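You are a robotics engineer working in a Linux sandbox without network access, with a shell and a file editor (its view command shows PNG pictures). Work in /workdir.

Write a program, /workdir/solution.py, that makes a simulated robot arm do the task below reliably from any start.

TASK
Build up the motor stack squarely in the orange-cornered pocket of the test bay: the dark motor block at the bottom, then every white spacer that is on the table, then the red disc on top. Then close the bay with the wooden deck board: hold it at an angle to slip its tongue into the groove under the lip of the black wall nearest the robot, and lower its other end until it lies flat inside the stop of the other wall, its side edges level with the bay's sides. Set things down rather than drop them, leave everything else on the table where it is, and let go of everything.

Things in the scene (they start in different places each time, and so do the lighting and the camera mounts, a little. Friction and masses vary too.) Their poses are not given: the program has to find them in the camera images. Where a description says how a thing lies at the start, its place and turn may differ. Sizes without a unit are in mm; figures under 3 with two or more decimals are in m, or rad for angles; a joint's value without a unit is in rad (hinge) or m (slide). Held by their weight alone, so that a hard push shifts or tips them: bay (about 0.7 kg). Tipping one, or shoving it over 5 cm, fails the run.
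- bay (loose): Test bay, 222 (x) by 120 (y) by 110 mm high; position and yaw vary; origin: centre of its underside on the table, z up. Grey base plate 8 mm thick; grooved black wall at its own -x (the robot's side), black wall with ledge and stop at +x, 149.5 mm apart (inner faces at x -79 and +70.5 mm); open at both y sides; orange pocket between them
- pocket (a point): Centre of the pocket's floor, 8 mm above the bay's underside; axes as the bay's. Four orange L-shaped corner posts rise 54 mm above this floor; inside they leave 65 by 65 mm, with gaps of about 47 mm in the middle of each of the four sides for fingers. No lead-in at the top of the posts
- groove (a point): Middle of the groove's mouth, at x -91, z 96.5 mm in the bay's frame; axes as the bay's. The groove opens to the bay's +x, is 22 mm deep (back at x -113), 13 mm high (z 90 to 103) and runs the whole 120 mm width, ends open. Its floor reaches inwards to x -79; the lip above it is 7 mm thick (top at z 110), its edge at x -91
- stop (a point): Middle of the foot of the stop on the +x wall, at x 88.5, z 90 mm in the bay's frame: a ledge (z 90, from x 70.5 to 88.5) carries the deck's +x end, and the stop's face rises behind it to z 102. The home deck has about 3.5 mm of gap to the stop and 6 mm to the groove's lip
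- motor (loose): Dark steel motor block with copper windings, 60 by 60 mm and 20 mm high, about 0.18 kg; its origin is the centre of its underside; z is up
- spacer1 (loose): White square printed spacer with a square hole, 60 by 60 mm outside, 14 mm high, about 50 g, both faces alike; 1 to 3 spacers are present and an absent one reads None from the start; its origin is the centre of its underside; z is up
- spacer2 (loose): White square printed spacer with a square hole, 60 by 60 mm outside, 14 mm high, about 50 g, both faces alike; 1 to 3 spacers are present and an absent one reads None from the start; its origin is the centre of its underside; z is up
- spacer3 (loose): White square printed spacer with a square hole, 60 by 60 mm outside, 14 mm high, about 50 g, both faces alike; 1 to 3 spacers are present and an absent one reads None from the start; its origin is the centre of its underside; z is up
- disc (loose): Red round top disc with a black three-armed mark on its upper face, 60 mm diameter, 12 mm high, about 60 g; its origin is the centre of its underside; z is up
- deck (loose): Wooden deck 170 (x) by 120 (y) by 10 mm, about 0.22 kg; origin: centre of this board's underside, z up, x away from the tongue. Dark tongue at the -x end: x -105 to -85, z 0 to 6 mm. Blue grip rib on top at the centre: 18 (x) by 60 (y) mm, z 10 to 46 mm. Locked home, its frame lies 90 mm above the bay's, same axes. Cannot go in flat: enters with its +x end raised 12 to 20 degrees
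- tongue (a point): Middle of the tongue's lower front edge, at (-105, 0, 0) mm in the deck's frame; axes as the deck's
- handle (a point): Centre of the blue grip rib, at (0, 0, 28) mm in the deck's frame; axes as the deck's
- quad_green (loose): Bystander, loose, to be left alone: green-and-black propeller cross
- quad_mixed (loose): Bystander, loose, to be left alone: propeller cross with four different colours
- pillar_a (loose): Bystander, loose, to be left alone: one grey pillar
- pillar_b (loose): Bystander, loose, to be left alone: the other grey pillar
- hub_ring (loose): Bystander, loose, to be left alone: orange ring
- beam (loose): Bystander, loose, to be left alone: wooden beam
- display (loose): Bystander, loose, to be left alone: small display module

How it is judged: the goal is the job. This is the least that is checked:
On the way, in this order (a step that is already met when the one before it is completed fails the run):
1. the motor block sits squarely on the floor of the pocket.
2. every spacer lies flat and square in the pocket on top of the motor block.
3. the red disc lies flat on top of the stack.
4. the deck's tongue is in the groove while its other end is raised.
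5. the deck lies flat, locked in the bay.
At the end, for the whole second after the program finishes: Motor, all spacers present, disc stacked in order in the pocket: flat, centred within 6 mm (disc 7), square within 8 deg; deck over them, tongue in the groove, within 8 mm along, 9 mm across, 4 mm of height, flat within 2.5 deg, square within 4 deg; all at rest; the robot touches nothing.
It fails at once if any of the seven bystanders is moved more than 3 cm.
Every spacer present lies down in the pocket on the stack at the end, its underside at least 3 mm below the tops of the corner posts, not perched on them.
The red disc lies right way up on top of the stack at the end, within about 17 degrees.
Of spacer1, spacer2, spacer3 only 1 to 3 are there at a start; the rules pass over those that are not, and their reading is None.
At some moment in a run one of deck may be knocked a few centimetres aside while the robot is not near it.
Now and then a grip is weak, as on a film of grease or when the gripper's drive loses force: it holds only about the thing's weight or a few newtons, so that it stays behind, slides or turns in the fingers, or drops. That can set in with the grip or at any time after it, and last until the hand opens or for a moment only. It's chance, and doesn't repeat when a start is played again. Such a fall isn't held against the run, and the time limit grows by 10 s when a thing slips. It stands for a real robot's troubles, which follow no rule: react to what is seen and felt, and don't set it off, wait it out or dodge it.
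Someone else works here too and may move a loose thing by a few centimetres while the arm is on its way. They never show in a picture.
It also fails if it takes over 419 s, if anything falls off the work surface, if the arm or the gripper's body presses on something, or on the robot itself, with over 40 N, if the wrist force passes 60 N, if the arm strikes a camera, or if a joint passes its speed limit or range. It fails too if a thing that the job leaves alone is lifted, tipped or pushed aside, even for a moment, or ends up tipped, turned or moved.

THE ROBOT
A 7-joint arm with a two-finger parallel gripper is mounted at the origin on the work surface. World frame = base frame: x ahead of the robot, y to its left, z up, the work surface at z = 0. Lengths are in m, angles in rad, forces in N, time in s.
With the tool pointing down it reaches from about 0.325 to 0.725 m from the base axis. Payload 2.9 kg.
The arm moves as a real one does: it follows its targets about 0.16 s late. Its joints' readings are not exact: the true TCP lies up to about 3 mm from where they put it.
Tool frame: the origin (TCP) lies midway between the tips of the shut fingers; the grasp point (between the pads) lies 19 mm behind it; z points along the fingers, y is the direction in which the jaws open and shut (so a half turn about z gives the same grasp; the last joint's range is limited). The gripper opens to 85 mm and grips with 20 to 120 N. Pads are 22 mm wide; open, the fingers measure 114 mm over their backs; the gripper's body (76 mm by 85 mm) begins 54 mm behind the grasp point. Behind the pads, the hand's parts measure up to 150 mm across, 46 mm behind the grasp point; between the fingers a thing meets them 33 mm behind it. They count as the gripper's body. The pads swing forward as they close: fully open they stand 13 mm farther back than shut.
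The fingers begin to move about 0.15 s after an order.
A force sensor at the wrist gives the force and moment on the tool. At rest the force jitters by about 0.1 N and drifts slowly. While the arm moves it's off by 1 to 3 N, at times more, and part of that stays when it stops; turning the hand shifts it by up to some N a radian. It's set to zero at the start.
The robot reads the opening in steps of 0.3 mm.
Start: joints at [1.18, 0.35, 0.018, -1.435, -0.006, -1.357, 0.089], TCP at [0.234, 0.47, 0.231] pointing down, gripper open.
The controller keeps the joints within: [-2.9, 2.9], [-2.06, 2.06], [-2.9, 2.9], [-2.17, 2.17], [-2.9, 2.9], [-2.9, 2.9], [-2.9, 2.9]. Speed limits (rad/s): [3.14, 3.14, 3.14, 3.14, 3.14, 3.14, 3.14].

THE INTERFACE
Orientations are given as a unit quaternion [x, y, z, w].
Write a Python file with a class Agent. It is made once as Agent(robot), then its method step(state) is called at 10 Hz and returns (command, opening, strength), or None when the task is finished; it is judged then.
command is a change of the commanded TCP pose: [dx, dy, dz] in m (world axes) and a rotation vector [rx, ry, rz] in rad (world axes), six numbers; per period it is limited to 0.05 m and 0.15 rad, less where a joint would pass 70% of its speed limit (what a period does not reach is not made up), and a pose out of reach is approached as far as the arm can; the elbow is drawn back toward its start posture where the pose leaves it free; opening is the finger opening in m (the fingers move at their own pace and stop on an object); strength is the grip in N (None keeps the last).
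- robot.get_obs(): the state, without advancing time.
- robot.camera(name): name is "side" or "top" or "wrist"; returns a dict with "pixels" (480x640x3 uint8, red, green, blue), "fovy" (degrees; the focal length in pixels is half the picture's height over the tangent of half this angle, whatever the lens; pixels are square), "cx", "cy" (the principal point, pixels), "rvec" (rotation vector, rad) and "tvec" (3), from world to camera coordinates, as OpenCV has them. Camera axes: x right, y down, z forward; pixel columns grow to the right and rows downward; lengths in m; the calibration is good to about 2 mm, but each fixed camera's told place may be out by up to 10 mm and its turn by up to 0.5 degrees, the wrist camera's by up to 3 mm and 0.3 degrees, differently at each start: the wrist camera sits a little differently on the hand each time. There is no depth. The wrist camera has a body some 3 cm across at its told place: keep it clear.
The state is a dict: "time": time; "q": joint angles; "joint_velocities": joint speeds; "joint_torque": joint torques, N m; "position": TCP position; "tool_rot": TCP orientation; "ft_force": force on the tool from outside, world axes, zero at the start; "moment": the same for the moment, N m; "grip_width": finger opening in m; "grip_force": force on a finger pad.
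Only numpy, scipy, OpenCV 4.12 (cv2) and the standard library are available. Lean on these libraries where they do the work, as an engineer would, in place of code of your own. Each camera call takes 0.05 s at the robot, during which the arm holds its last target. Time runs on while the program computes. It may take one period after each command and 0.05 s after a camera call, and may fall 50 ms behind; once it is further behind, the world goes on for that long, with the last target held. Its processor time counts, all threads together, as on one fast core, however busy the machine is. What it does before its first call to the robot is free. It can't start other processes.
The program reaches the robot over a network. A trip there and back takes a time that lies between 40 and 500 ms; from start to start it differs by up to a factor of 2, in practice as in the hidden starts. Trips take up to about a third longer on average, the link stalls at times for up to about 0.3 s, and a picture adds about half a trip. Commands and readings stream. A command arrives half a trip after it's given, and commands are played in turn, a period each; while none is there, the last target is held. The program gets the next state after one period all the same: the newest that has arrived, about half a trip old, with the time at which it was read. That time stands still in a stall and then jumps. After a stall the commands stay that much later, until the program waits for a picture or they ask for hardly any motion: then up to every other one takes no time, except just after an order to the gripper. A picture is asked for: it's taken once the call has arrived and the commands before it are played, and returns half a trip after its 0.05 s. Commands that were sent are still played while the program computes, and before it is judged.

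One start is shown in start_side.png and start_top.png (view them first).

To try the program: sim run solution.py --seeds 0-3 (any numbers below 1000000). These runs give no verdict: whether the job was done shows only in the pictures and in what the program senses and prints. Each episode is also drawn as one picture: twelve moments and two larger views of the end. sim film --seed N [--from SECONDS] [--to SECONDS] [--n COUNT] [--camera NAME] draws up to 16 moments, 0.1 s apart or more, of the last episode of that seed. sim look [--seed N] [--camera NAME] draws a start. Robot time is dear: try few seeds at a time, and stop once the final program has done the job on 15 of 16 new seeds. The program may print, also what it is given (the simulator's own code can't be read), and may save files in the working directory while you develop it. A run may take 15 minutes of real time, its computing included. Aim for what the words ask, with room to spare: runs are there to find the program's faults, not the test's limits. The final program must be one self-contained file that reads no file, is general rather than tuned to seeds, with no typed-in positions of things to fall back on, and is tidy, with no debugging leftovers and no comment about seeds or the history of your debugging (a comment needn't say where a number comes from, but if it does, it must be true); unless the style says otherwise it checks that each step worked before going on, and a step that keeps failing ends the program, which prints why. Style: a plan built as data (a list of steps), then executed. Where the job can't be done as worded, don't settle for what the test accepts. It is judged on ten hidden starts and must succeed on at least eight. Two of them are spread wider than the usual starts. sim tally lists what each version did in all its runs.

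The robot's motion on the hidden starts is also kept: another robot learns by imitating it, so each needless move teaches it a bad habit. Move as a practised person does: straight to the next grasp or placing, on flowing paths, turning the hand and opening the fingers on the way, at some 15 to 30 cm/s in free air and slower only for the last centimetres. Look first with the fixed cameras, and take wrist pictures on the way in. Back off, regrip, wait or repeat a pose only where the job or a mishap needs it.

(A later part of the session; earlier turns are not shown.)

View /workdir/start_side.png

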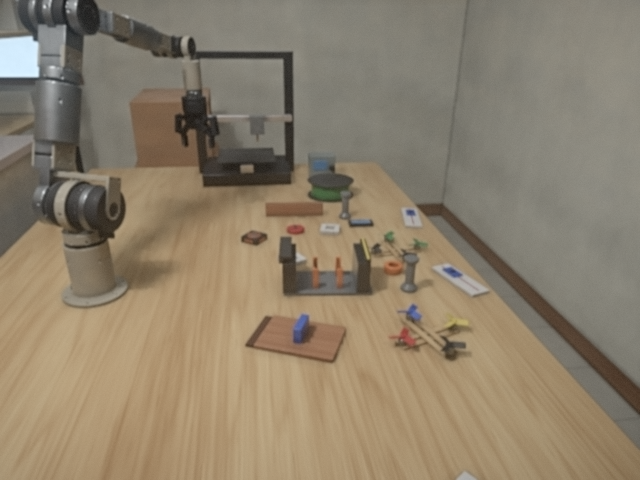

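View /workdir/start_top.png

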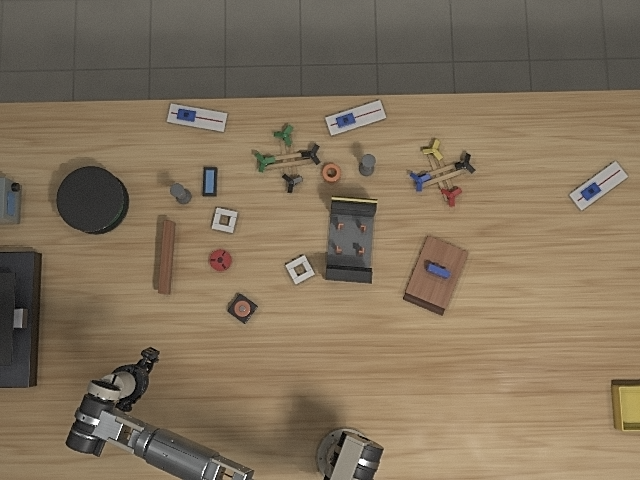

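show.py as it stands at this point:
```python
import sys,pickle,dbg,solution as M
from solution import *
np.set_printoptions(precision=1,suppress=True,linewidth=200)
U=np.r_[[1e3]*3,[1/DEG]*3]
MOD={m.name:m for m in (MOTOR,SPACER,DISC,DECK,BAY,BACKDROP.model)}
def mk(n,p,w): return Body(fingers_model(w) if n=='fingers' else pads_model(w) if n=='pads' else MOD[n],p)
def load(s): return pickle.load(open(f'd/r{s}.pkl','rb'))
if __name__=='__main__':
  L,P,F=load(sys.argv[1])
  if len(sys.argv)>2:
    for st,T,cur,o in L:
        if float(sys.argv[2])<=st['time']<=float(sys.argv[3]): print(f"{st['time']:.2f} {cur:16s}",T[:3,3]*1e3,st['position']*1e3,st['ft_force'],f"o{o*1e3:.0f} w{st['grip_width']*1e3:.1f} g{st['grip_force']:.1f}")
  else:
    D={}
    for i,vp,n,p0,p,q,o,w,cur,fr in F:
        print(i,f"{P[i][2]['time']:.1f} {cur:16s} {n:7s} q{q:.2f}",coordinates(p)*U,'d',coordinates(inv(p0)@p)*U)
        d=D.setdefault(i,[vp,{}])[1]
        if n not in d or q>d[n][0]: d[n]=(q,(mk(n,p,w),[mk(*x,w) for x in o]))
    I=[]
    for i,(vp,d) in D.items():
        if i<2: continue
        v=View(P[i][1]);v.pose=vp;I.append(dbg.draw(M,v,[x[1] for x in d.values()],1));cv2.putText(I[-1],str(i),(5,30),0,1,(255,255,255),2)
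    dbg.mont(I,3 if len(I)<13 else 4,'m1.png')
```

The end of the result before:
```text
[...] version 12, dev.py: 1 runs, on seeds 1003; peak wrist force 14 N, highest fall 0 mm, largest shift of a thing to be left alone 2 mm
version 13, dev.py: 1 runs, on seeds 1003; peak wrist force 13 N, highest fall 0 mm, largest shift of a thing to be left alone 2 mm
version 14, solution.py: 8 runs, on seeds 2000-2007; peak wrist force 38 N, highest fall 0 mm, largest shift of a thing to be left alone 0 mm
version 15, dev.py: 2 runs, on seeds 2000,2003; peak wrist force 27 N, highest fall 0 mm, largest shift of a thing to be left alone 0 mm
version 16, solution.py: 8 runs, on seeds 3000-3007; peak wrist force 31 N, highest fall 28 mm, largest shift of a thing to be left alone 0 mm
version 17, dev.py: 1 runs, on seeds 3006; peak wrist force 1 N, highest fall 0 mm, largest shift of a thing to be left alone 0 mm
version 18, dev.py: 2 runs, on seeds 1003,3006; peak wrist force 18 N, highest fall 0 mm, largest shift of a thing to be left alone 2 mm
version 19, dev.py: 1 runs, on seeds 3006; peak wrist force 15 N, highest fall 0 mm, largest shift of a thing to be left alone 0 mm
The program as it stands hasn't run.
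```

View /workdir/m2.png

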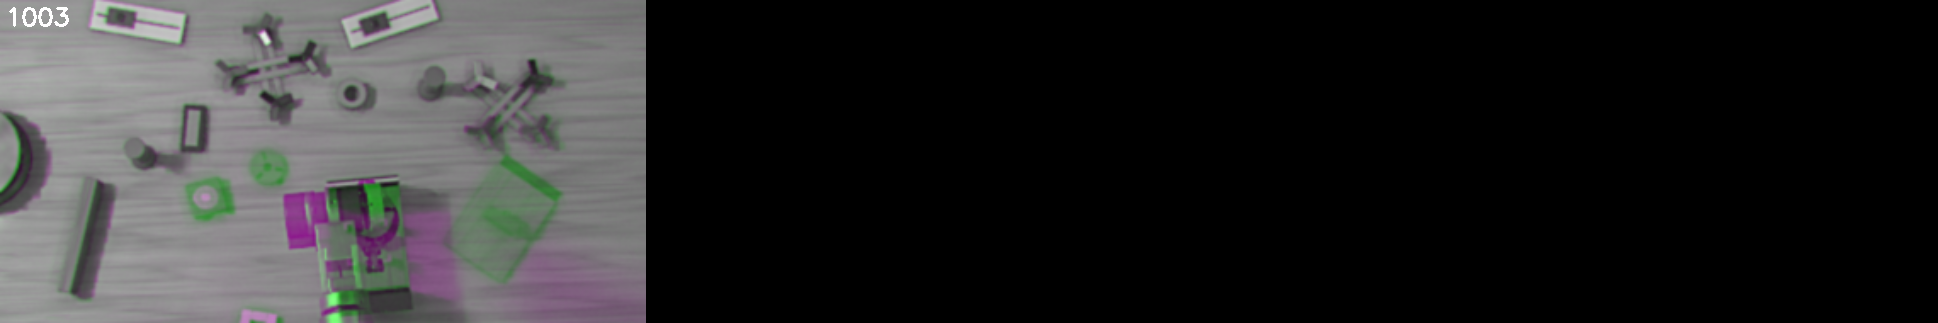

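```bash
cd /workdir && cat > t13.py <<'EOF'
from show import *
L,P,F=load(1003)
for st,T,c,o in L:
    if 'deck' in c and c[:4] in('reac','grip','carr'): print(round(st['time'],1),c,np.round(np.array(st['position'])*1e3,1),np.round(st['ft_force'],1),np.round(st['moment'],2))
ims=[p[1]['pixels'][...,::-1] for p in P if p[0]=='wrist'][-3:-2]
cv2.imwrite('m1.png',ims[0])
EOF
python3 t13.py | head -75
```

View /workdir/m1.png

```text
31.9 reach:deck [528.4   5.9  41.6] [-1.7  0.2  8.5] [ 0.1  0.3 -0. ]
32.4 reach:deck [528.1   6.4  40. ] [0.2 0.1 0.3] [ 0. -0.  0.]
32.5 reach:deck [528.1   6.4  40. ] [0.2 0.1 0.3] [ 0. -0. -0.]
32.6 reach:deck [528.1   6.4  40. ] [ 0.1 -0.   0.2] [ 0. -0.  0.]
32.7 reach:deck [528.    6.1  40.1] [ 0.5 -0.2  0.1] [-0.  -0.1 -0. ]
32.8 reach:deck [525.4   5.7  40.3] [ 0.6 -0.1 -1. ] [-0. -0. -0.]
32.9 reach:deck [523.5   5.3  47. ] [-0.5 -0.8 -0.8] [-0.  0.  0.]
33.0 reach:deck [525.2   5.3  60.4] [ 0.4  0.3 -0.2] [-0. -0.  0.]
33.1 reach:deck [526.2   5.1  80.4] [ 0.  -0.3 -1. ] [ 0. -0. -0.]
33.2 reach:deck [527.5   1.7 101.1] [-1.  -0.2  0.9] [ 0. -0. -0.]
33.3 reach:deck [528.8  -7.4 116.5] [0.8 0.3 1.2] [ 0.1 -0.   0. ]
33.4 reach:deck [531.  -21.7 127. ] [0.6 0.5 0.7] [ 0. -0. -0.]
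33.5 reach:deck [533.4 -40.2 132.6] [-0.5 -0.3  0.1] [ 0. -0. -0.]
33.6 reach:deck [536.6 -58.7 137.1] [-0.2  0.4  1.4] [ 0. -0.  0.]
33.7 reach:deck [539.6 -79.3 138. ] [0.5 0.9 0.5] [-0.  0.  0.]
33.8 reach:deck [542.3 -98.5 137.6] [1.1 0.1 0.2] [-0. -0.  0.]
33.9 reach:deck [ 545.  -117.7  136.9] [ 1.1  0.7 -1. ] [ 0. -0.  0.]
34.0 reach:deck [ 548.3 -142.1  136. ] [-0.3 -0.  -0. ] [ 0. -0. -0.]
34.1 reach:deck [ 550.7 -160.6  135.2] [0.4 0.4 0.6] [-0.  0. -0.]
34.2 reach:deck [ 553.1 -180.1  134.4] [ 0.2 -0.3  0.5] [ 0. -0. -0.]
34.3 reach:deck [ 554.3 -201.8  133.6] [0.6 0.2 0.1] [ 0. -0.  0.]
35.3 reach:deck [ 559.2 -225.4  130.3] [ 0.1 -0.4  0.2] [-0. -0. -0.]
35.4 reach:deck [ 559.3 -225.5  130.3] [ 0.3 -0.2  0.2] [ 0. -0. -0.]
35.5 reach:deck [ 559.3 -225.5  130.3] [ 0.1 -0.2  0.3] [-0. -0. -0.]
35.6 reach:deck [ 559.7 -225.7  129.8] [ 0.1 -0.2  0.4] [ 0. -0. -0.]
35.8 reach:deck [ 560.7 -225.7  128.3] [0.1 0.  0.4] [ 0. -0.  0.]
35.9 reach:deck [ 563.2 -225.3  125. ] [-0.1 -0.9  0.5] [-0.  0. -0.]
36.0 reach:deck [ 568.8 -222.4  119.8] [-0.1 -0.1  0.3] [ 0. -0.  0.]
36.0 reach:deck [ 575.4 -220.   114.1] [-0.4  0.4  0.8] [ 0.  0. -0.]
36.1 reach:deck [ 583.4 -217.4  105.5] [-0.1  0.2  0.3] [ 0. -0.  0.]
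36.2 reach:deck [ 590.8 -214.6   95.7] [ 0.2 -0.6  1. ] [ 0. -0. -0.]
36.4 reach:deck [ 598.  -211.5   82.4] [0.6 0.  0.2] [ 0. -0.  0.]
36.5 reach:deck [ 603.3 -208.7   67.9] [-0.2 -0.4 -0.4] [-0. -0. -0.]
36.5 reach:deck [ 608.1 -207.    57. ] [ 0.4 -0.2  0.2] [-0. -0.  0.]
36.6 reach:deck [ 609.6 -207.5   44.4] [0.1 0.3 0. ] [0. 0. 0.]
36.7 grip:deck [ 608.4 -208.8   37.4] [-0.2 -0.5 -0.2] [ 0.  0. -0.]
36.8 grip:deck [ 606.5 -210.8   26.1] [-0.5 -0.4 -0.6] [ 0. -0. -0.]
36.9 grip:deck [ 605.6 -212.2   20.7] [ 0.1  0.3 -0.1] [ 0.  0. -0.]
37.1 grip:deck [ 604.7 -213.7   17.2] [0.  0.  0.3] [ 0. -0.  0.]
37.1 grip:deck [ 604.5 -214.2   16.4] [ 0.1 -0.4  0.1] [-0.  0.  0.]
37.2 grip:deck [ 605.  -212.5   15.9] [ 0.5 -0.   0.1] [ 0. -0. -0.]
37.3 grip:deck [ 605.3 -211.5   15.7] [0.3 0.1 0.4] [ 0. -0.  0.]
37.4 carry:deck [ 604.6 -210.5   15.8] [ 0.7 -1.3  1.5] [-0.   0.1  0. ]
37.5 carry:deck [ 604.6 -210.4   15.8] [-0.2 -0.1  3.7] [ 0.1  0.3 -0. ]
37.6 carry:deck [ 604.6 -210.4   15.8] [-0.5  0.   4.3] [ 0.1  0.4 -0. ]
37.8 carry:deck [ 604.6 -210.4   15.8] [-0.6 -0.   6.6] [ 0.1  0.4 -0. ]
37.9 carry:deck [ 604.6 -210.4   15.8] [ 0.4 -0.4  6. ] [ 0.   0.2 -0. ]
38.0 carry:deck [ 604.6 -210.4   15.8] [ 1.5 -0.2  5.7] [ 0.   0.1 -0. ]
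38.0 carry:deck [ 604.6 -210.4   15.8] [ 1.7 -0.2  8.7] [ 0.1  0.1 -0. ]
38.1 carry:deck [ 602.4 -209.7   15.8] [2.7 1.2 6.2] [ 0.  0. -0.]
38.2 carry:deck [ 594.3 -215.2   16.2] [ 0.3  0.3 -2.6] [-0. -0.  0.]
38.3 carry:deck [ 588.  -221.8   19.9] [-0.9  0.2 -3.2] [0.  0.2 0. ]
38.4 carry:deck [ 581.3 -233.4   34.7] [ 0.5 -0.1 -2.3] [ 0.  -0.1  0. ]
38.5 carry:deck [ 575.7 -237.3   51.5] [-0.9 -0.9 -3.2] [-0.1  0.1 -0. ]
38.7 carry:deck [ 577.9 -234.3   77.3] [ 0.3 -0.  -1.8] [-0. -0. -0.]
38.7 carry:deck [ 578.3 -231.7   97.2] [ 0.2 -0.4 -1.6] [ 0. -0. -0.]
38.8 carry:deck [ 578.1 -229.7  110.4] [ 0.5 -0.1 -1.5] [-0. -0.  0.]
38.9 carry:deck [ 576.5 -224.8  132.2] [ 1.2  0.2 -1.2] [ 0. -0. -0.]
39.0 carry:deck [ 574.4 -211.6  146.6] [ 0.7 -0.4 -1.5] [-0. -0. -0.]
39.1 carry:deck [ 573.5 -201.2  151.1] [ 0.2  0.9 -3. ] [-0.  0. -0.]
39.3 carry:deck [ 574.2 -186.6  156.8] [ 0.3 -0.8 -2.1] [-0.1 -0.1 -0. ]
39.3 carry:deck [ 573.4 -179.2  158.1] [-0.3  0.5 -2.2] [-0.1 -0.  -0. ]
39.4 carry:deck [ 570.3 -163.1  159.5] [ 0.2  0.3 -1.8] [-0.1 -0.  -0. ]
39.5 carry:deck [ 568.9 -154.7  160.2] [ 1.1  0.2 -1.9] [-0.1 -0.  -0. ]
39.6 carry:deck [ 566.5 -136.8  161.8] [-0.  -0.6 -1.5] [-0.1 -0.  -0. ]
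39.8 carry:deck [ 564.9 -124.1  162.8] [ 0.4 -0.7 -1.3] [-0.1 -0.  -0. ]
39.9 carry:deck [ 563.3 -111.5  163.9] [ 0.6 -0.  -1.6] [-0.1  0.  -0. ]
39.9 carry:deck [ 561.9 -101.   164.8] [ 0.2  0.3 -3.1] [-0.1  0.   0. ]
40.0 carry:deck [559.8 -86.3 166.1] [ 0.9 -0.2 -2.5] [-0.1  0.  -0. ]
40.1 carry:deck [557.  -73.5 167. ] [ 0.1  0.5 -2.5] [-0.1  0.1  0. ]
40.2 carry:deck [555.6 -62.  168. ] [-0.8 -0.6 -2.9] [-0.1  0.1  0. ]
40.3 carry:deck [554.  -49.4 169.1] [-0.3 -0.1 -1.5] [-0.1  0.1 -0. ]
40.5 carry:deck [552.1 -35.6 170.2] [ 0.8 -0.2 -2.1] [-0.1  0.1  0. ]
40.5 carry:deck [551.1 -26.3 170.8] [ 1.3  0.3 -1.7] [-0.1  0.2 -0. ]
40.6 carry:deck [548.9  -9.8 172. ] [ 0.6 -0.2 -2.5] [-0.1  0.2 -0. ]
```

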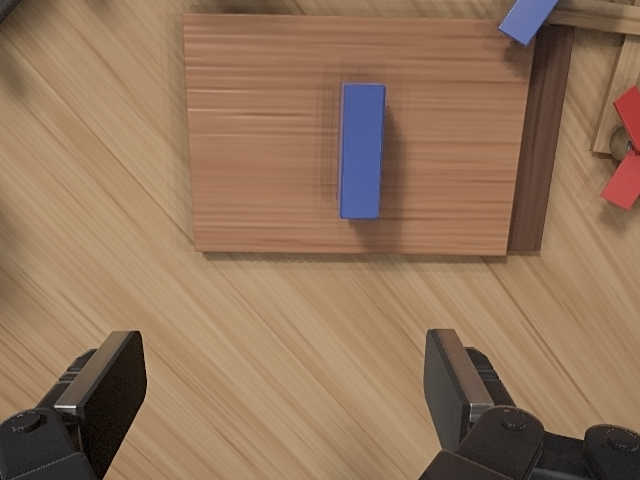

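```bash
cd /workdir && cat vis.py ctl.py > solution.py && awk 'length>120' solution.py; python3 -m pyflakes solution.py 2>&1 | head; md5sum solution.py; sim run solution.py --seeds 4000-4007
```

```text
82a587934439976c9f83baff18ca780d  solution.py
seed 4000: ran (64.13 s, 3.57 s of it while the program computed)
  peaks (forces smoothed over 0.04 s; joint_speed as a share of its limit): {'wrist_N': 16.86, 'joint_speed': 0.33}; upsets: ['motor was moved 28 mm at 3.3 s', 'deck knocked at 47.6 s']
  printed:
    Done: the stack is built and the deck is home.
seed 4001: ran (65.67 s, 4.47 s of it while the program computed)
  peaks (forces smoothed over 0.04 s; joint_speed as a share of its limit): {'wrist_N': 22.32, 'joint_speed': 0.43}; upsets: ['deck knocked at 20.4 s']
  printed:
    Done: the stack is built and the deck is home.
seed 4002: ran (50.05 s, 2.42 s of it while the program computed)
  peaks (forces smoothed over 0.04 s; joint_speed as a share of its limit): {'wrist_N': 21.62, 'joint_speed': 0.26}; upsets: ['motor was moved 17 mm at 2.3 s', 'deck knocked at 10.2 s']
  printed:
    Done: the stack is built and the deck is home.
seed 4003: ran (65.24 s, 3.7 s of it while the program computed)
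  peaks (forces smoothed over 0.04 s; joint_speed as a share of its limit): {'wrist_N': 20.29, 'joint_speed': 0.39}; upsets: ['deck knocked at 37.5 s']
  printed:
    Done: the stack is built and the deck is home.
seed 4004: ran (55.46 s, 4.31 s of it while the program computed)
  peaks (forces smoothed over 0.04 s; joint_speed as a share of its limit): {'wrist_N': 18.69, 'joint_speed': 0.43}; upsets: ['motor was moved 32 mm at 1.9 s', 'deck knocked at 19.9 s']
  printed:
    Done: the stack is built and the deck is home.
seed 4005: ran (72.13 s, 4.28 s of it while the program computed)
  peaks (forces smoothed over 0.04 s; joint_speed as a share of its limit): {'wrist_N': 20.97, 'joint_speed': 0.38}
  printed:
    Mishap at 19.3 s in carry (spacer): it slipped out of the fingers
    Done: the stack is built and the deck is home.
seed 4006: ran (48.67 s, 1.68 s of it while the program computed)
  peaks (forces smoothed over 0.04 s; joint_speed as a share of its limit): {'wrist_N': 18.3, 'joint_speed': 0.38}
  printed:
    Done: the stack is built and the deck is home.
seed 4007: ran (57.27 s, 2.68 s of it while the program computed)
  peaks (forces smoothed over 0.04 s; joint_speed as a share of its limit): {'wrist_N': 19.5, 'joint_speed': 0.25}; upsets: ['motor was moved 26 mm at 3.0 s', 'deck knocked at 31.1 s']
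  printed:
    Mishap at 30.2 s in carry (disc): it slipped out of the fingers
    Done: the stack is built and the deck is home.
seed 4000 drawn, picture: /workdir/pics/film_62_4000.png
seed 4001 drawn, picture: /workdir/pics/film_62_4001.png
seed 4002 drawn, picture: /workdir/pics/film_62_4002.png
seed 4003 drawn, picture: /workdir/pics/film_62_4003.png
seed 4004 drawn, picture: /workdir/pics/film_62_4004.png
seed 4005 drawn, picture: /workdir/pics/film_62_4005.png
seed 4006 drawn, picture: /workdir/pics/film_62_4006.png
seed 4007 drawn, picture: /workdir/pics/film_62_4007.png
8 run
```

```bash
cd /workdir && sim tally | tail -1; python3 -c "
import cv2,numpy as np
I=[cv2.imread(f'pics/film_62_{s}.png')[675:] for s in range(4000,4008)]
I=[cv2.resize(i,None,fx=.75,fy=.75) for i in I]
cv2.imwrite('m1.png',np.vstack([np.hstack(I[k:k+2]) for k in range(0,8,2)]))"
```

View /workdir/m1.png

View /workdir/pics/film_62_4007.png

```text
version 20, solution.py as it stands: 8 runs, on seeds 4000-4007; peak wrist force 22 N, highest fall 0 mm, largest shift of a thing to be left alone 0 mm
```

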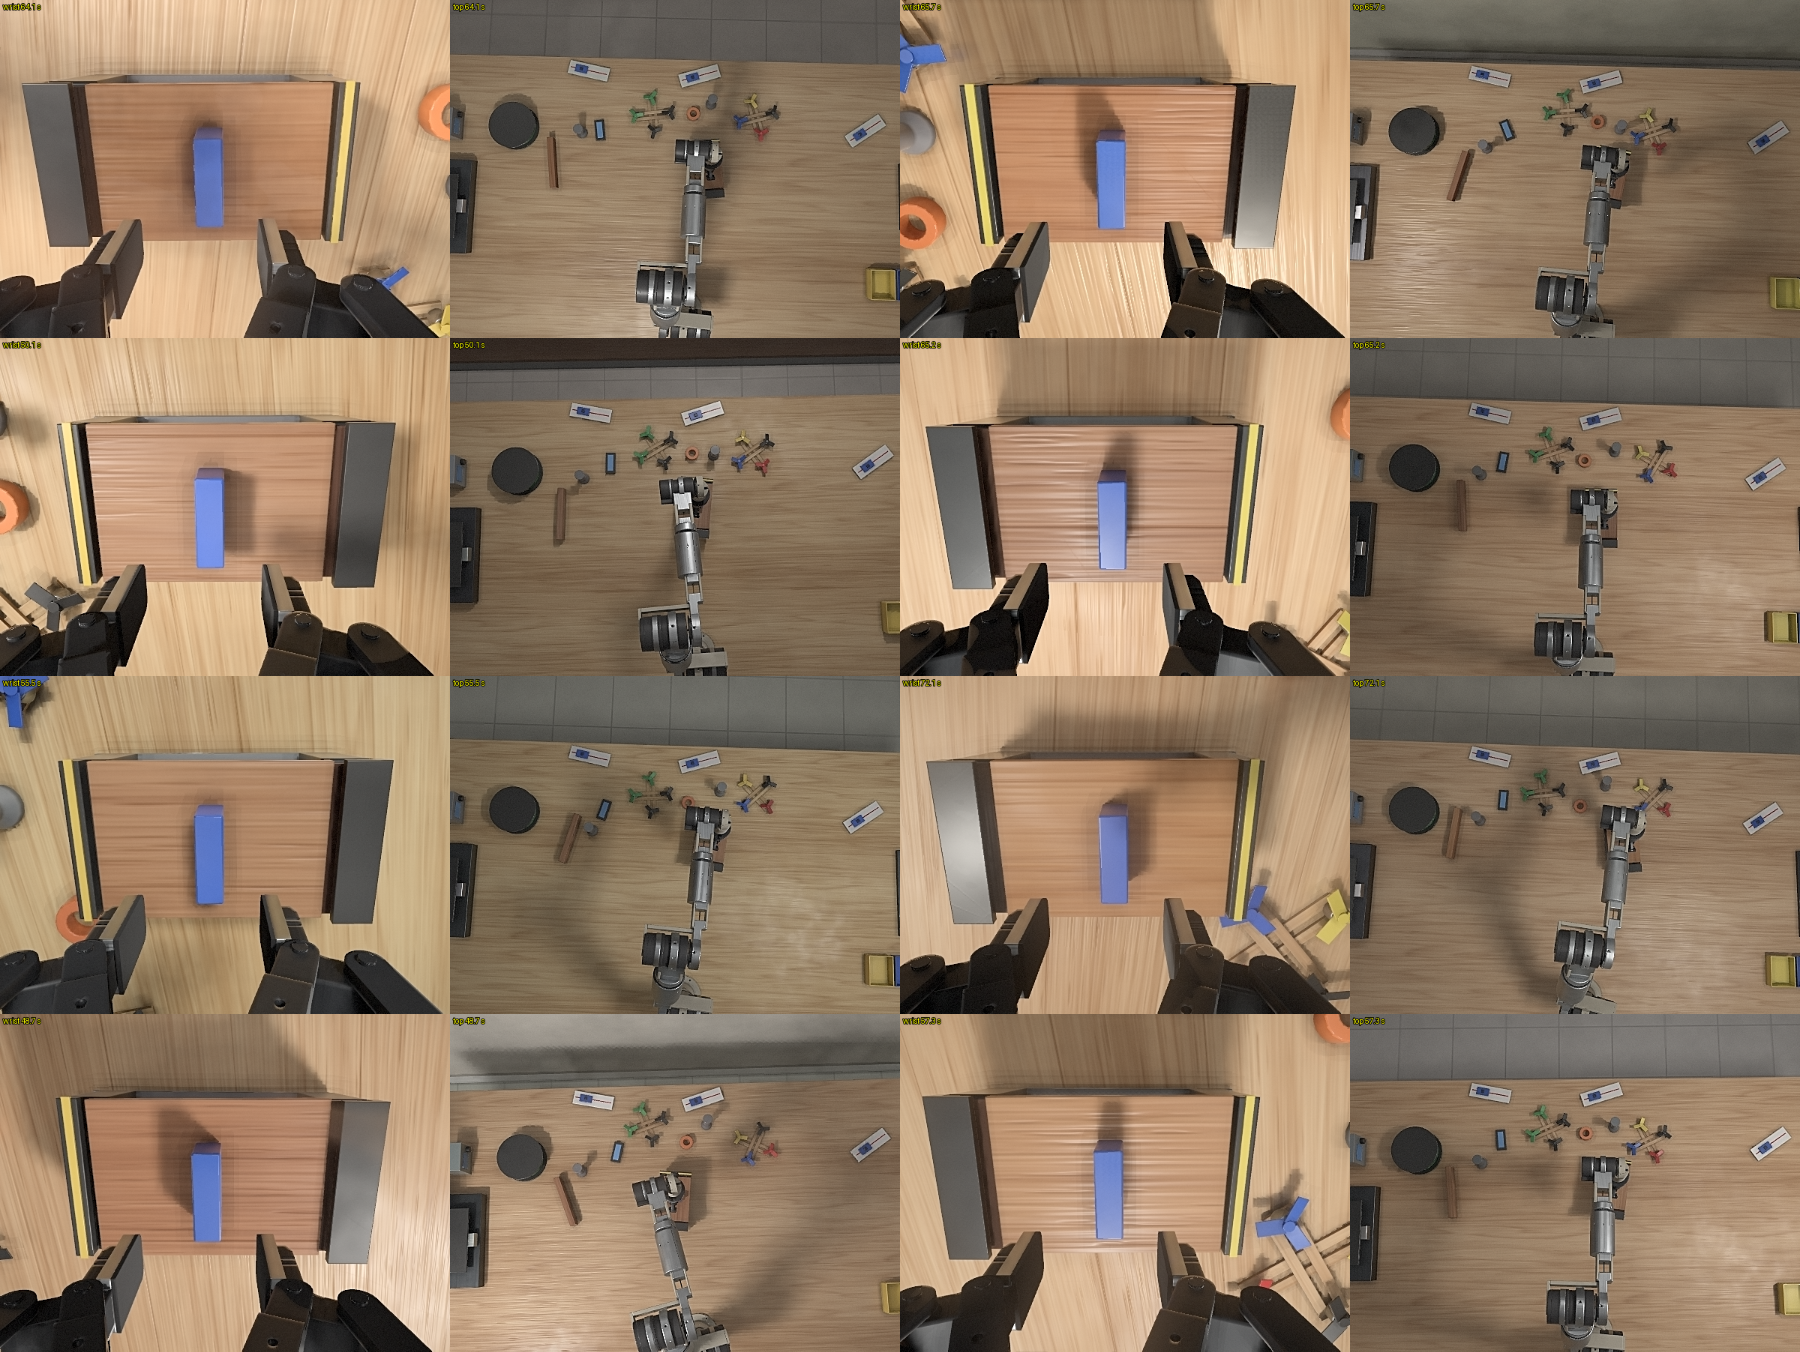

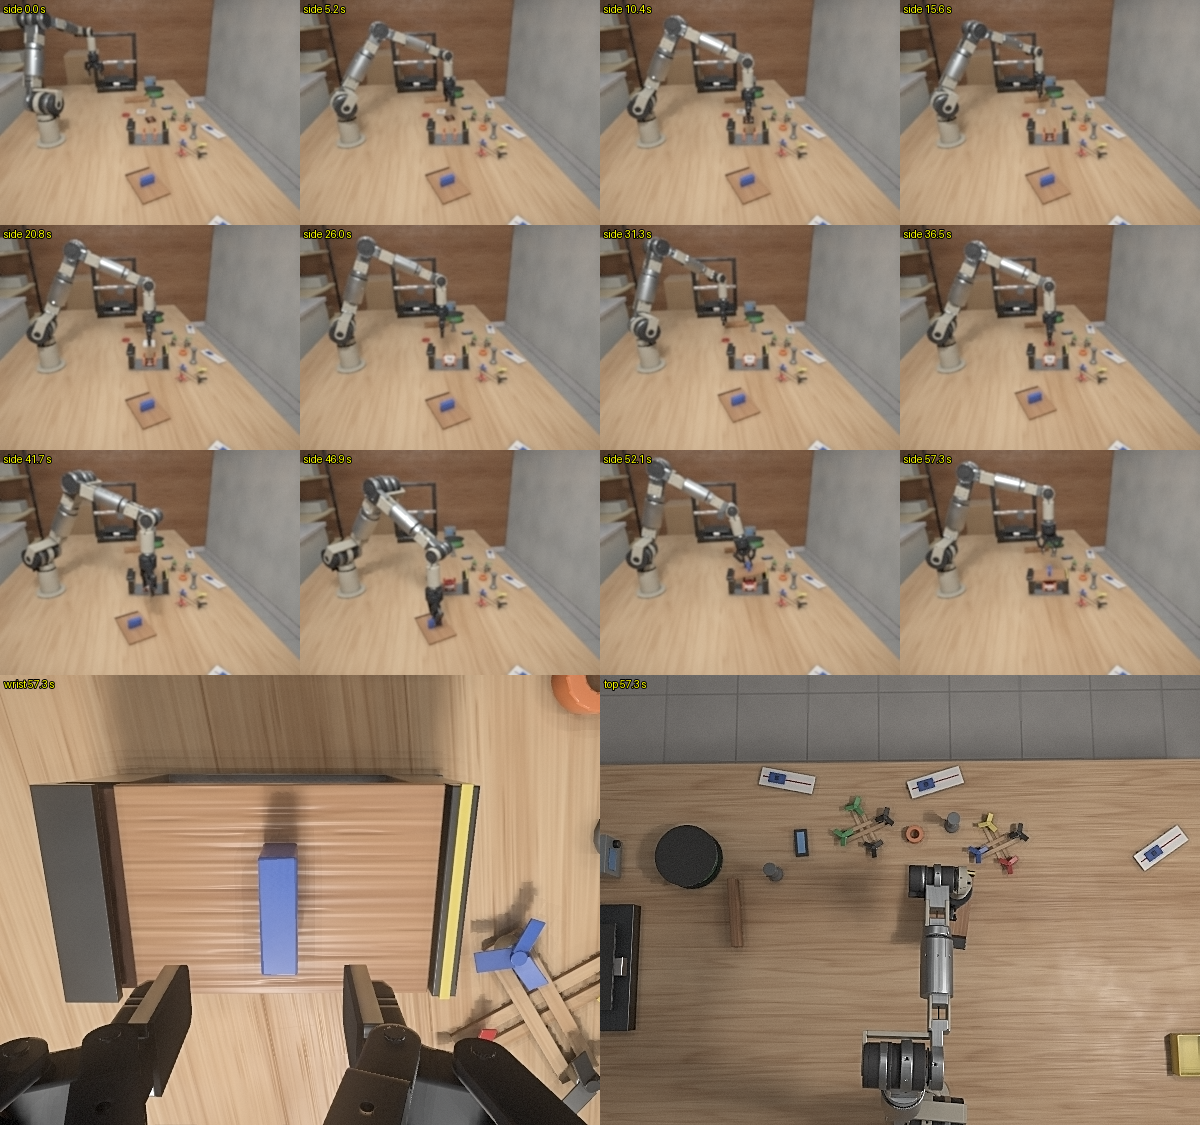

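```bash
cd /workdir && sim run solution.py --seeds 4008-4015; sim tally | tail -1; python3 -c "
import cv2,numpy as np,glob
I=[cv2.imread(glob.glob(f'pics/film_*_{s}.png')[0])[675:] for s in range(4008,4016)]
I=[cv2.resize(i,None,fx=.75,fy=.75) for i in I]
cv2.imwrite('m1.png',np.vstack([np.hstack(I[k:k+2]) for k in range(0,8,2)]))"
```

View /workdir/m1.png

```text
seed 4008: ran (75.73 s, 3.72 s of it while the program computed)
  peaks (forces smoothed over 0.04 s; joint_speed as a share of its limit): {'wrist_N': 22.55, 'joint_speed': 0.47}; upsets: ['motor was moved 23 mm at 3.0 s', 'deck knocked at 26.8 s']
  printed:
    Mishap at 6.9 s in carry (motor): it slipped out of the fingers
    Mishap at 47.1 s in carry (disc): it slipped out of the fingers
    Done: the stack is built and the deck is home.
seed 4009: ran (63.93 s, 1.63 s of it while the program computed)
  peaks (forces smoothed over 0.04 s; joint_speed as a share of its limit): {'wrist_N': 24.35, 'joint_speed': 0.36}
  printed:
    Mishap at 20.1 s in carry (spacer): it slipped out of the fingers
    Mishap at 49.3 s in carry (deck): it slipped out of the fingers
    Done: the stack is built and the deck is home.
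seed 4010: ran (83.46 s, 3.08 s of it while the program computed)
  peaks (forces smoothed over 0.04 s; joint_speed as a share of its limit): {'wrist_N': 18.95, 'joint_speed': 0.34}; upsets: ['motor was moved 19 mm at 3.1 s', 'deck knocked at 9.0 s']
  printed:
    Mishap at 60.0 s in carry (deck): it has slid or turned in the fingers
    Done: the stack is built and the deck is home.
seed 4011: ran (81.8 s, 5.59 s of it while the program computed)
  peaks (forces smoothed over 0.04 s; joint_speed as a share of its limit): {'wrist_N': 23.33, 'joint_speed': 0.32}; upsets: ['motor was moved 21 mm at 3.6 s']
  printed:
    Mishap at 43.4 s in carry (spacer): it slipped out of the fingers
    Done: the stack is built and the deck is home.
seed 4012: ran (79.37 s, 2.68 s of it while the program computed)
  peaks (forces smoothed over 0.04 s; joint_speed as a share of its limit): {'wrist_N': 22.08, 'joint_speed': 0.39}; upsets: ['deck knocked at 53.7 s']
  printed:
    Mishap at 29.3 s in carry (spacer): it slipped out of the fingers
    Done: the stack is built and the deck is home.
seed 4013: ran (65.28 s, 2.47 s of it while the program computed)
  peaks (forces smoothed over 0.04 s; joint_speed as a share of its limit): {'wrist_N': 18.5, 'joint_speed': 0.4}; upsets: ['deck knocked at 41.0 s']
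  printed:
    Done: the stack is built and the deck is home.
seed 4014: ran (59.0 s, 3.76 s of it while the program computed)
  peaks (forces smoothed over 0.04 s; joint_speed as a share of its limit): {'wrist_N': 19.27, 'joint_speed': 0.28}; upsets: ['motor was moved 34 mm at 2.7 s']
  printed:
    Mishap at 9.1 s in carry (motor): the bay is not where it was
    Done: the stack is built and the deck is home.
seed 4015: ran (62.23 s, 2.32 s of it while the program computed)
  peaks (forces smoothed over 0.04 s; joint_speed as a share of its limit): {'wrist_N': 15.49, 'joint_speed': 0.31}; upsets: ['deck knocked at 11.7 s']
  printed:
    Mishap at 7.8 s in carry (motor): it slipped out of the fingers
    Mishap at 24.3 s in carry (spacer): it slipped out of the fingers
    Done: the stack is built and the deck is home.
seed 4008 drawn, picture: /workdir/pics/film_70_4008.png
seed 4009 drawn, picture: /workdir/pics/film_70_4009.png
seed 4010 drawn, picture: /workdir/pics/film_70_4010.png
seed 4011 drawn, picture: /workdir/pics/film_70_4011.png
seed 4012 drawn, picture: /workdir/pics/film_70_4012.png
seed 4013 drawn, picture: /workdir/pics/film_70_4013.png
seed 4014 drawn, picture: /workdir/pics/film_70_4014.png
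seed 4015 drawn, picture: /workdir/pics/film_70_4015.png
8 run
version 20, solution.py as it stands: 16 runs, on seeds 4000-4015; peak wrist force 24 N, highest fall 51 mm, largest shift of a thing to be left alone 0 mm
```

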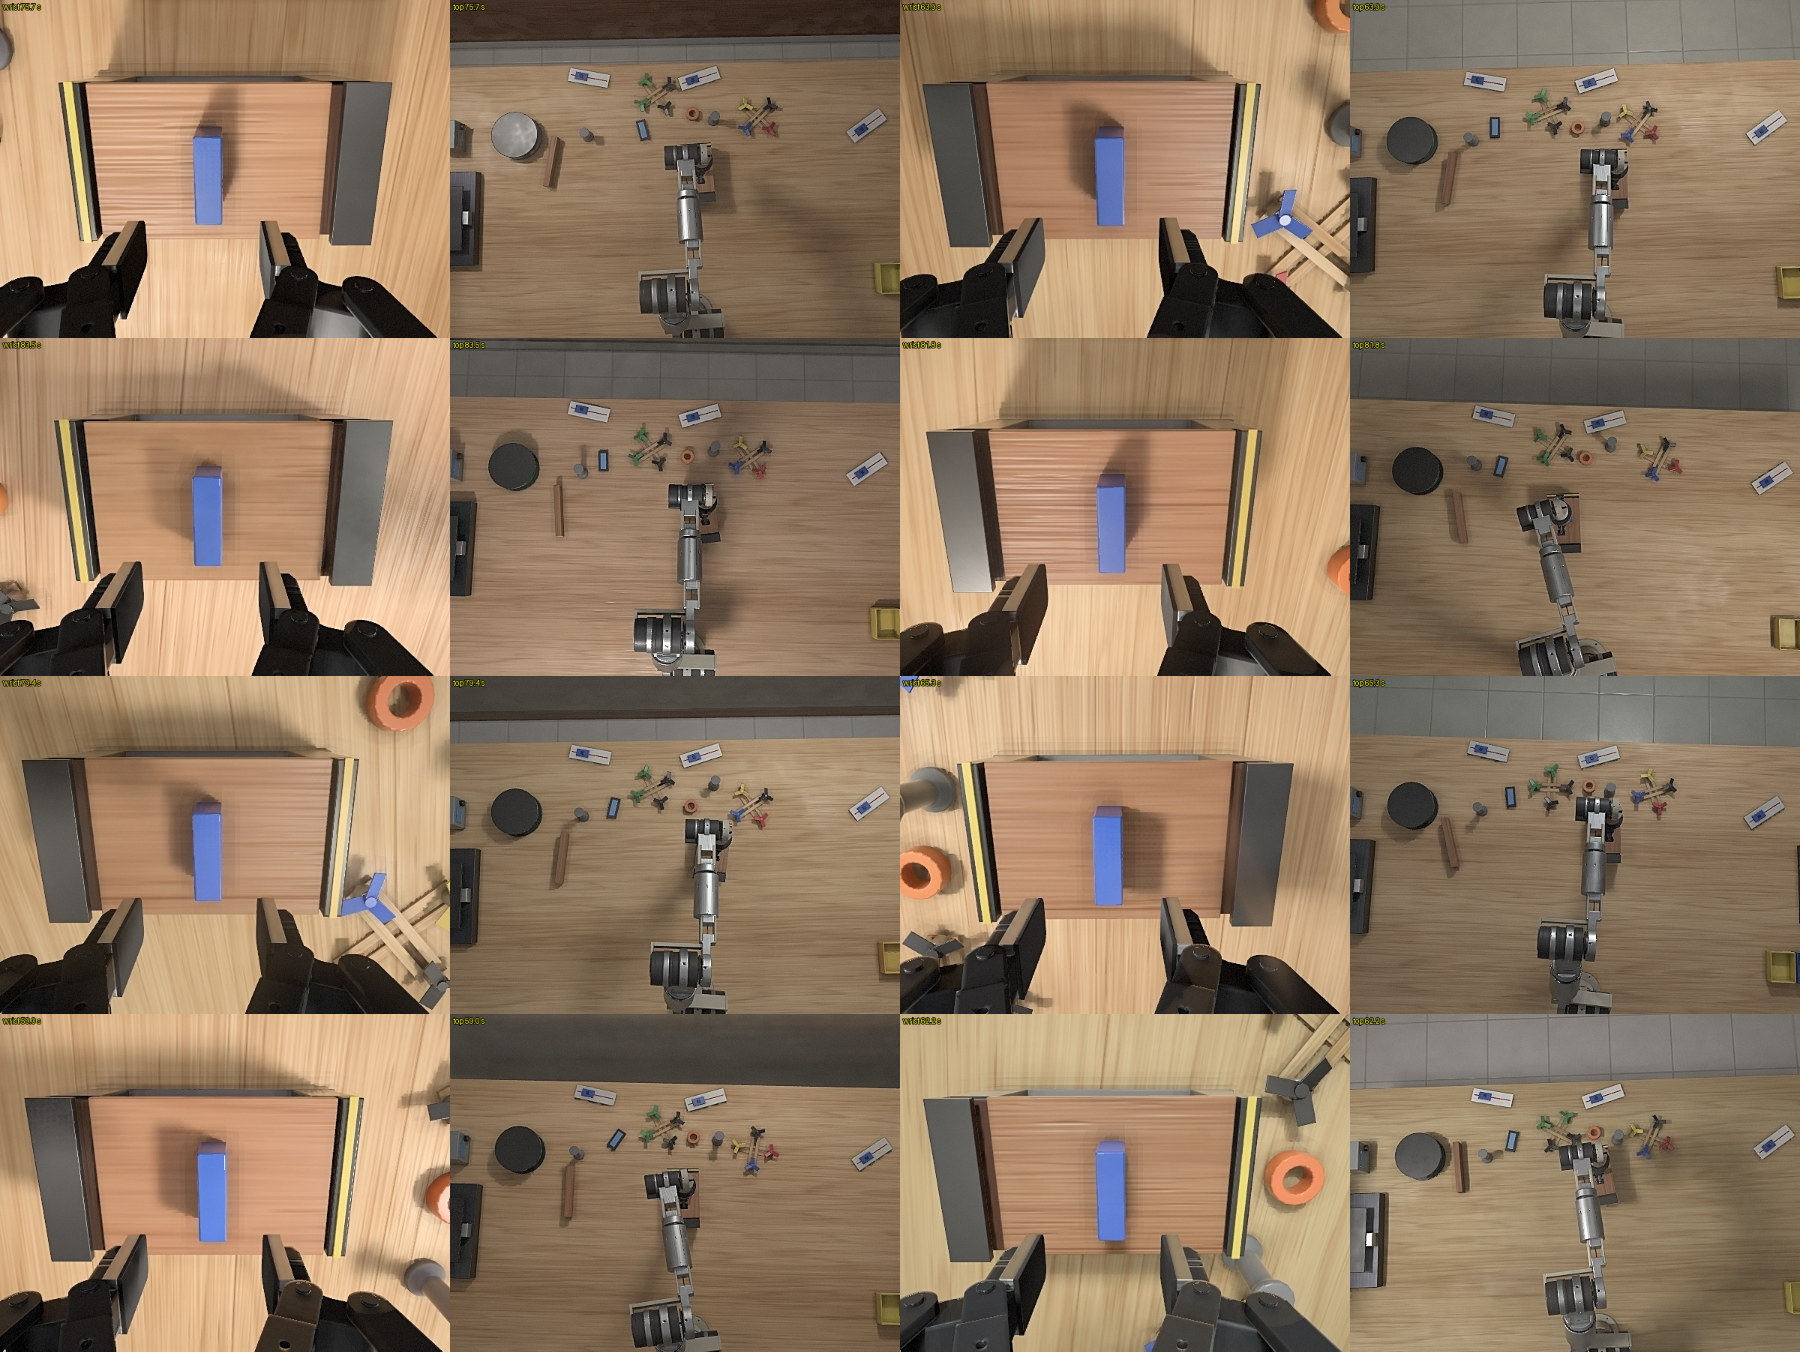

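```bash
cd /workdir && sim film --seed 4014 --from 8 --to 21 --n 8 --camera wrist; for s in $(seq 4000 4015); do sim film --seed $s --from 0 --n 2 --camera side | tail -1; done; md5sum solution.py; grep -n -i -E 'seed|debug|open\(|pickle' solution.py
```

```text
picture: /workdir/pics/part_5_4014.png
picture: /workdir/pics/part_6_4000.png
picture: /workdir/pics/part_7_4001.png
picture: /workdir/pics/part_8_4002.png
picture: /workdir/pics/part_9_4003.png
picture: /workdir/pics/part_10_4004.png
picture: /workdir/pics/part_11_4005.png
picture: /workdir/pics/part_12_4006.png
picture: /workdir/pics/part_13_4007.png
picture: /workdir/pics/part_14_4008.png
picture: /workdir/pics/part_15_4009.png
picture: /workdir/pics/part_16_4010.png
picture: /workdir/pics/part_17_4011.png
picture: /workdir/pics/part_18_4012.png
picture: /workdir/pics/part_19_4013.png
picture: /workdir/pics/part_20_4014.png
picture: /workdir/pics/part_21_4015.png
82a587934439976c9f83baff18ca780d  solution.py
```

```bash
cd /workdir && python3 -c "
import cv2,numpy as np
I=[cv2.imread(f'pics/part_{6+k}_{4000+k}.png') for k in range(16)];print(I[0].shape)
O=[]
for i in I:
    h=i.shape[0];w=h*4//3
    O.append(np.hstack([cv2.resize(i[int(.38*h):int(.72*h),k*w+int(.34*w):k*w+int(.62*w)],(330,300),interpolation=cv2.INTER_CUBIC) for k in (0,1)]))
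O+=[O[0]*0]*2
cv2.imwrite('m1.png',np.vstack([np.hstack(O[k:k+3]) for k in range(0,18,3)]))"
```

View /workdir/m1.png

View /workdir/pics/part_5_4014.png

```text
(450, 1200, 3)
```

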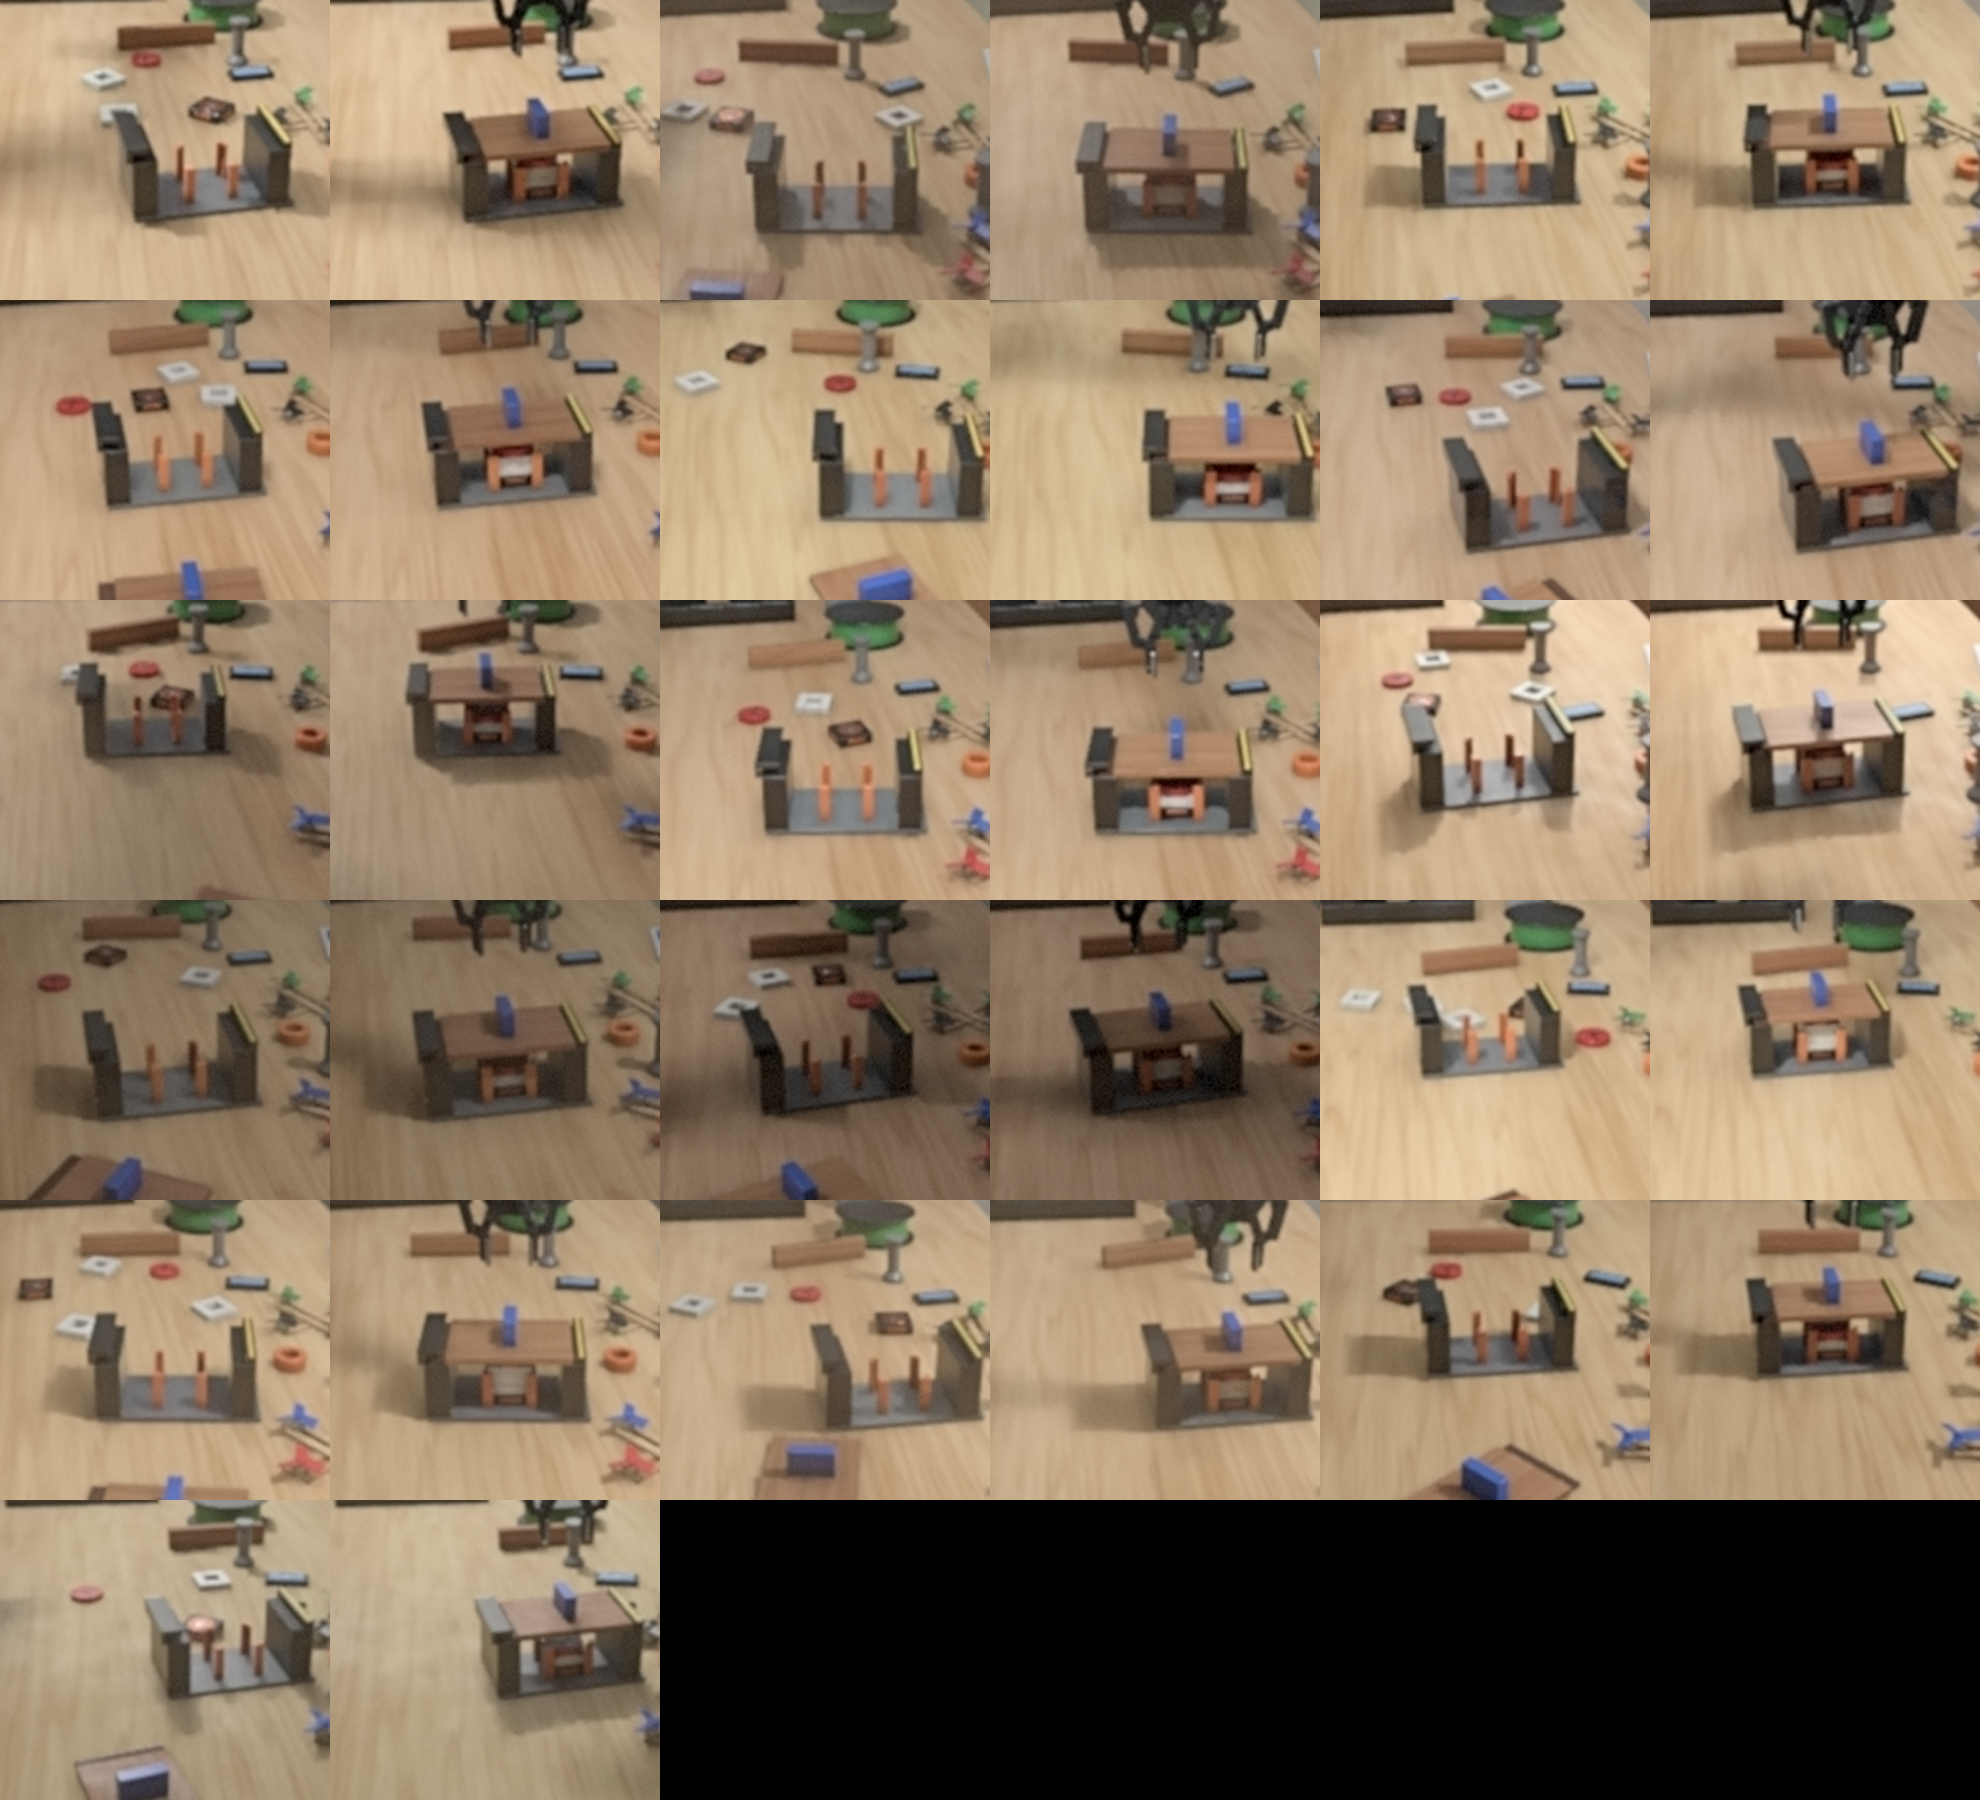

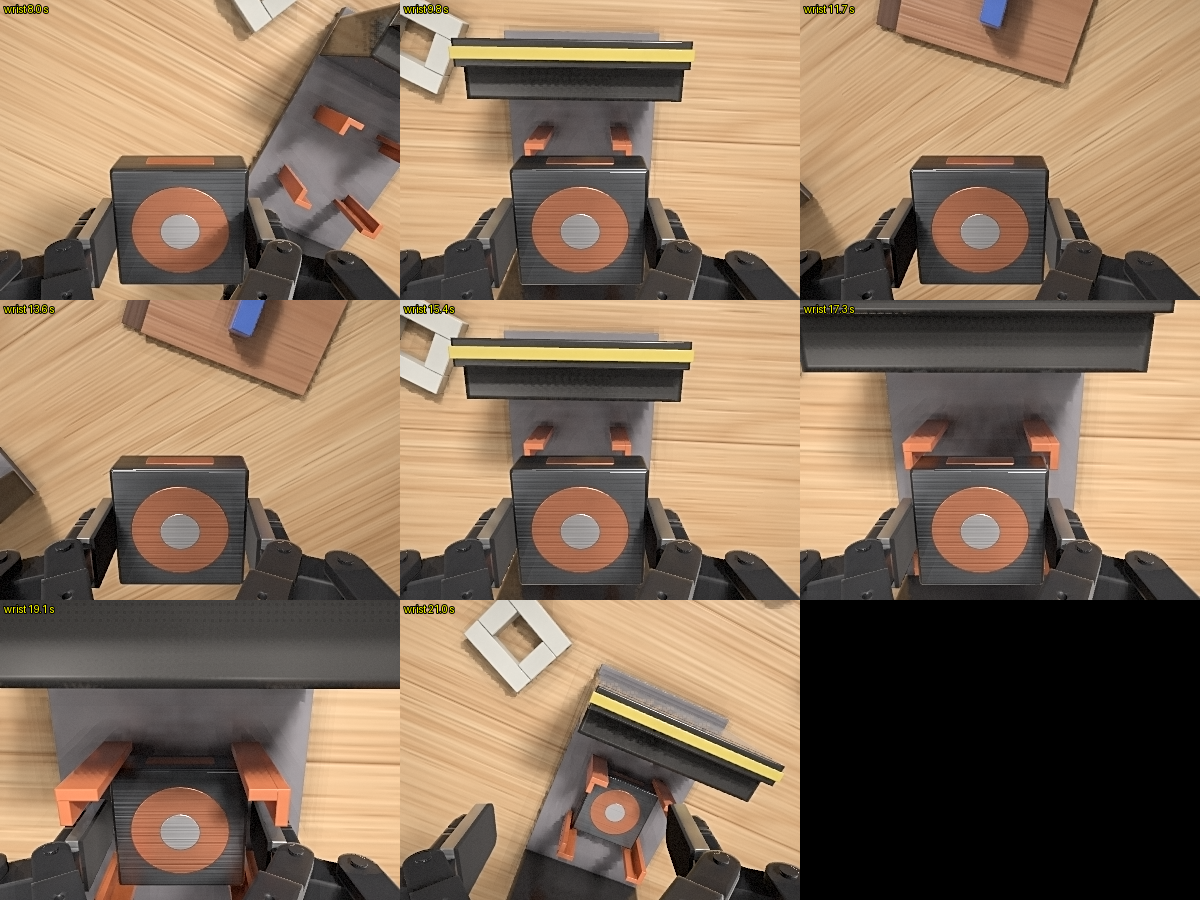

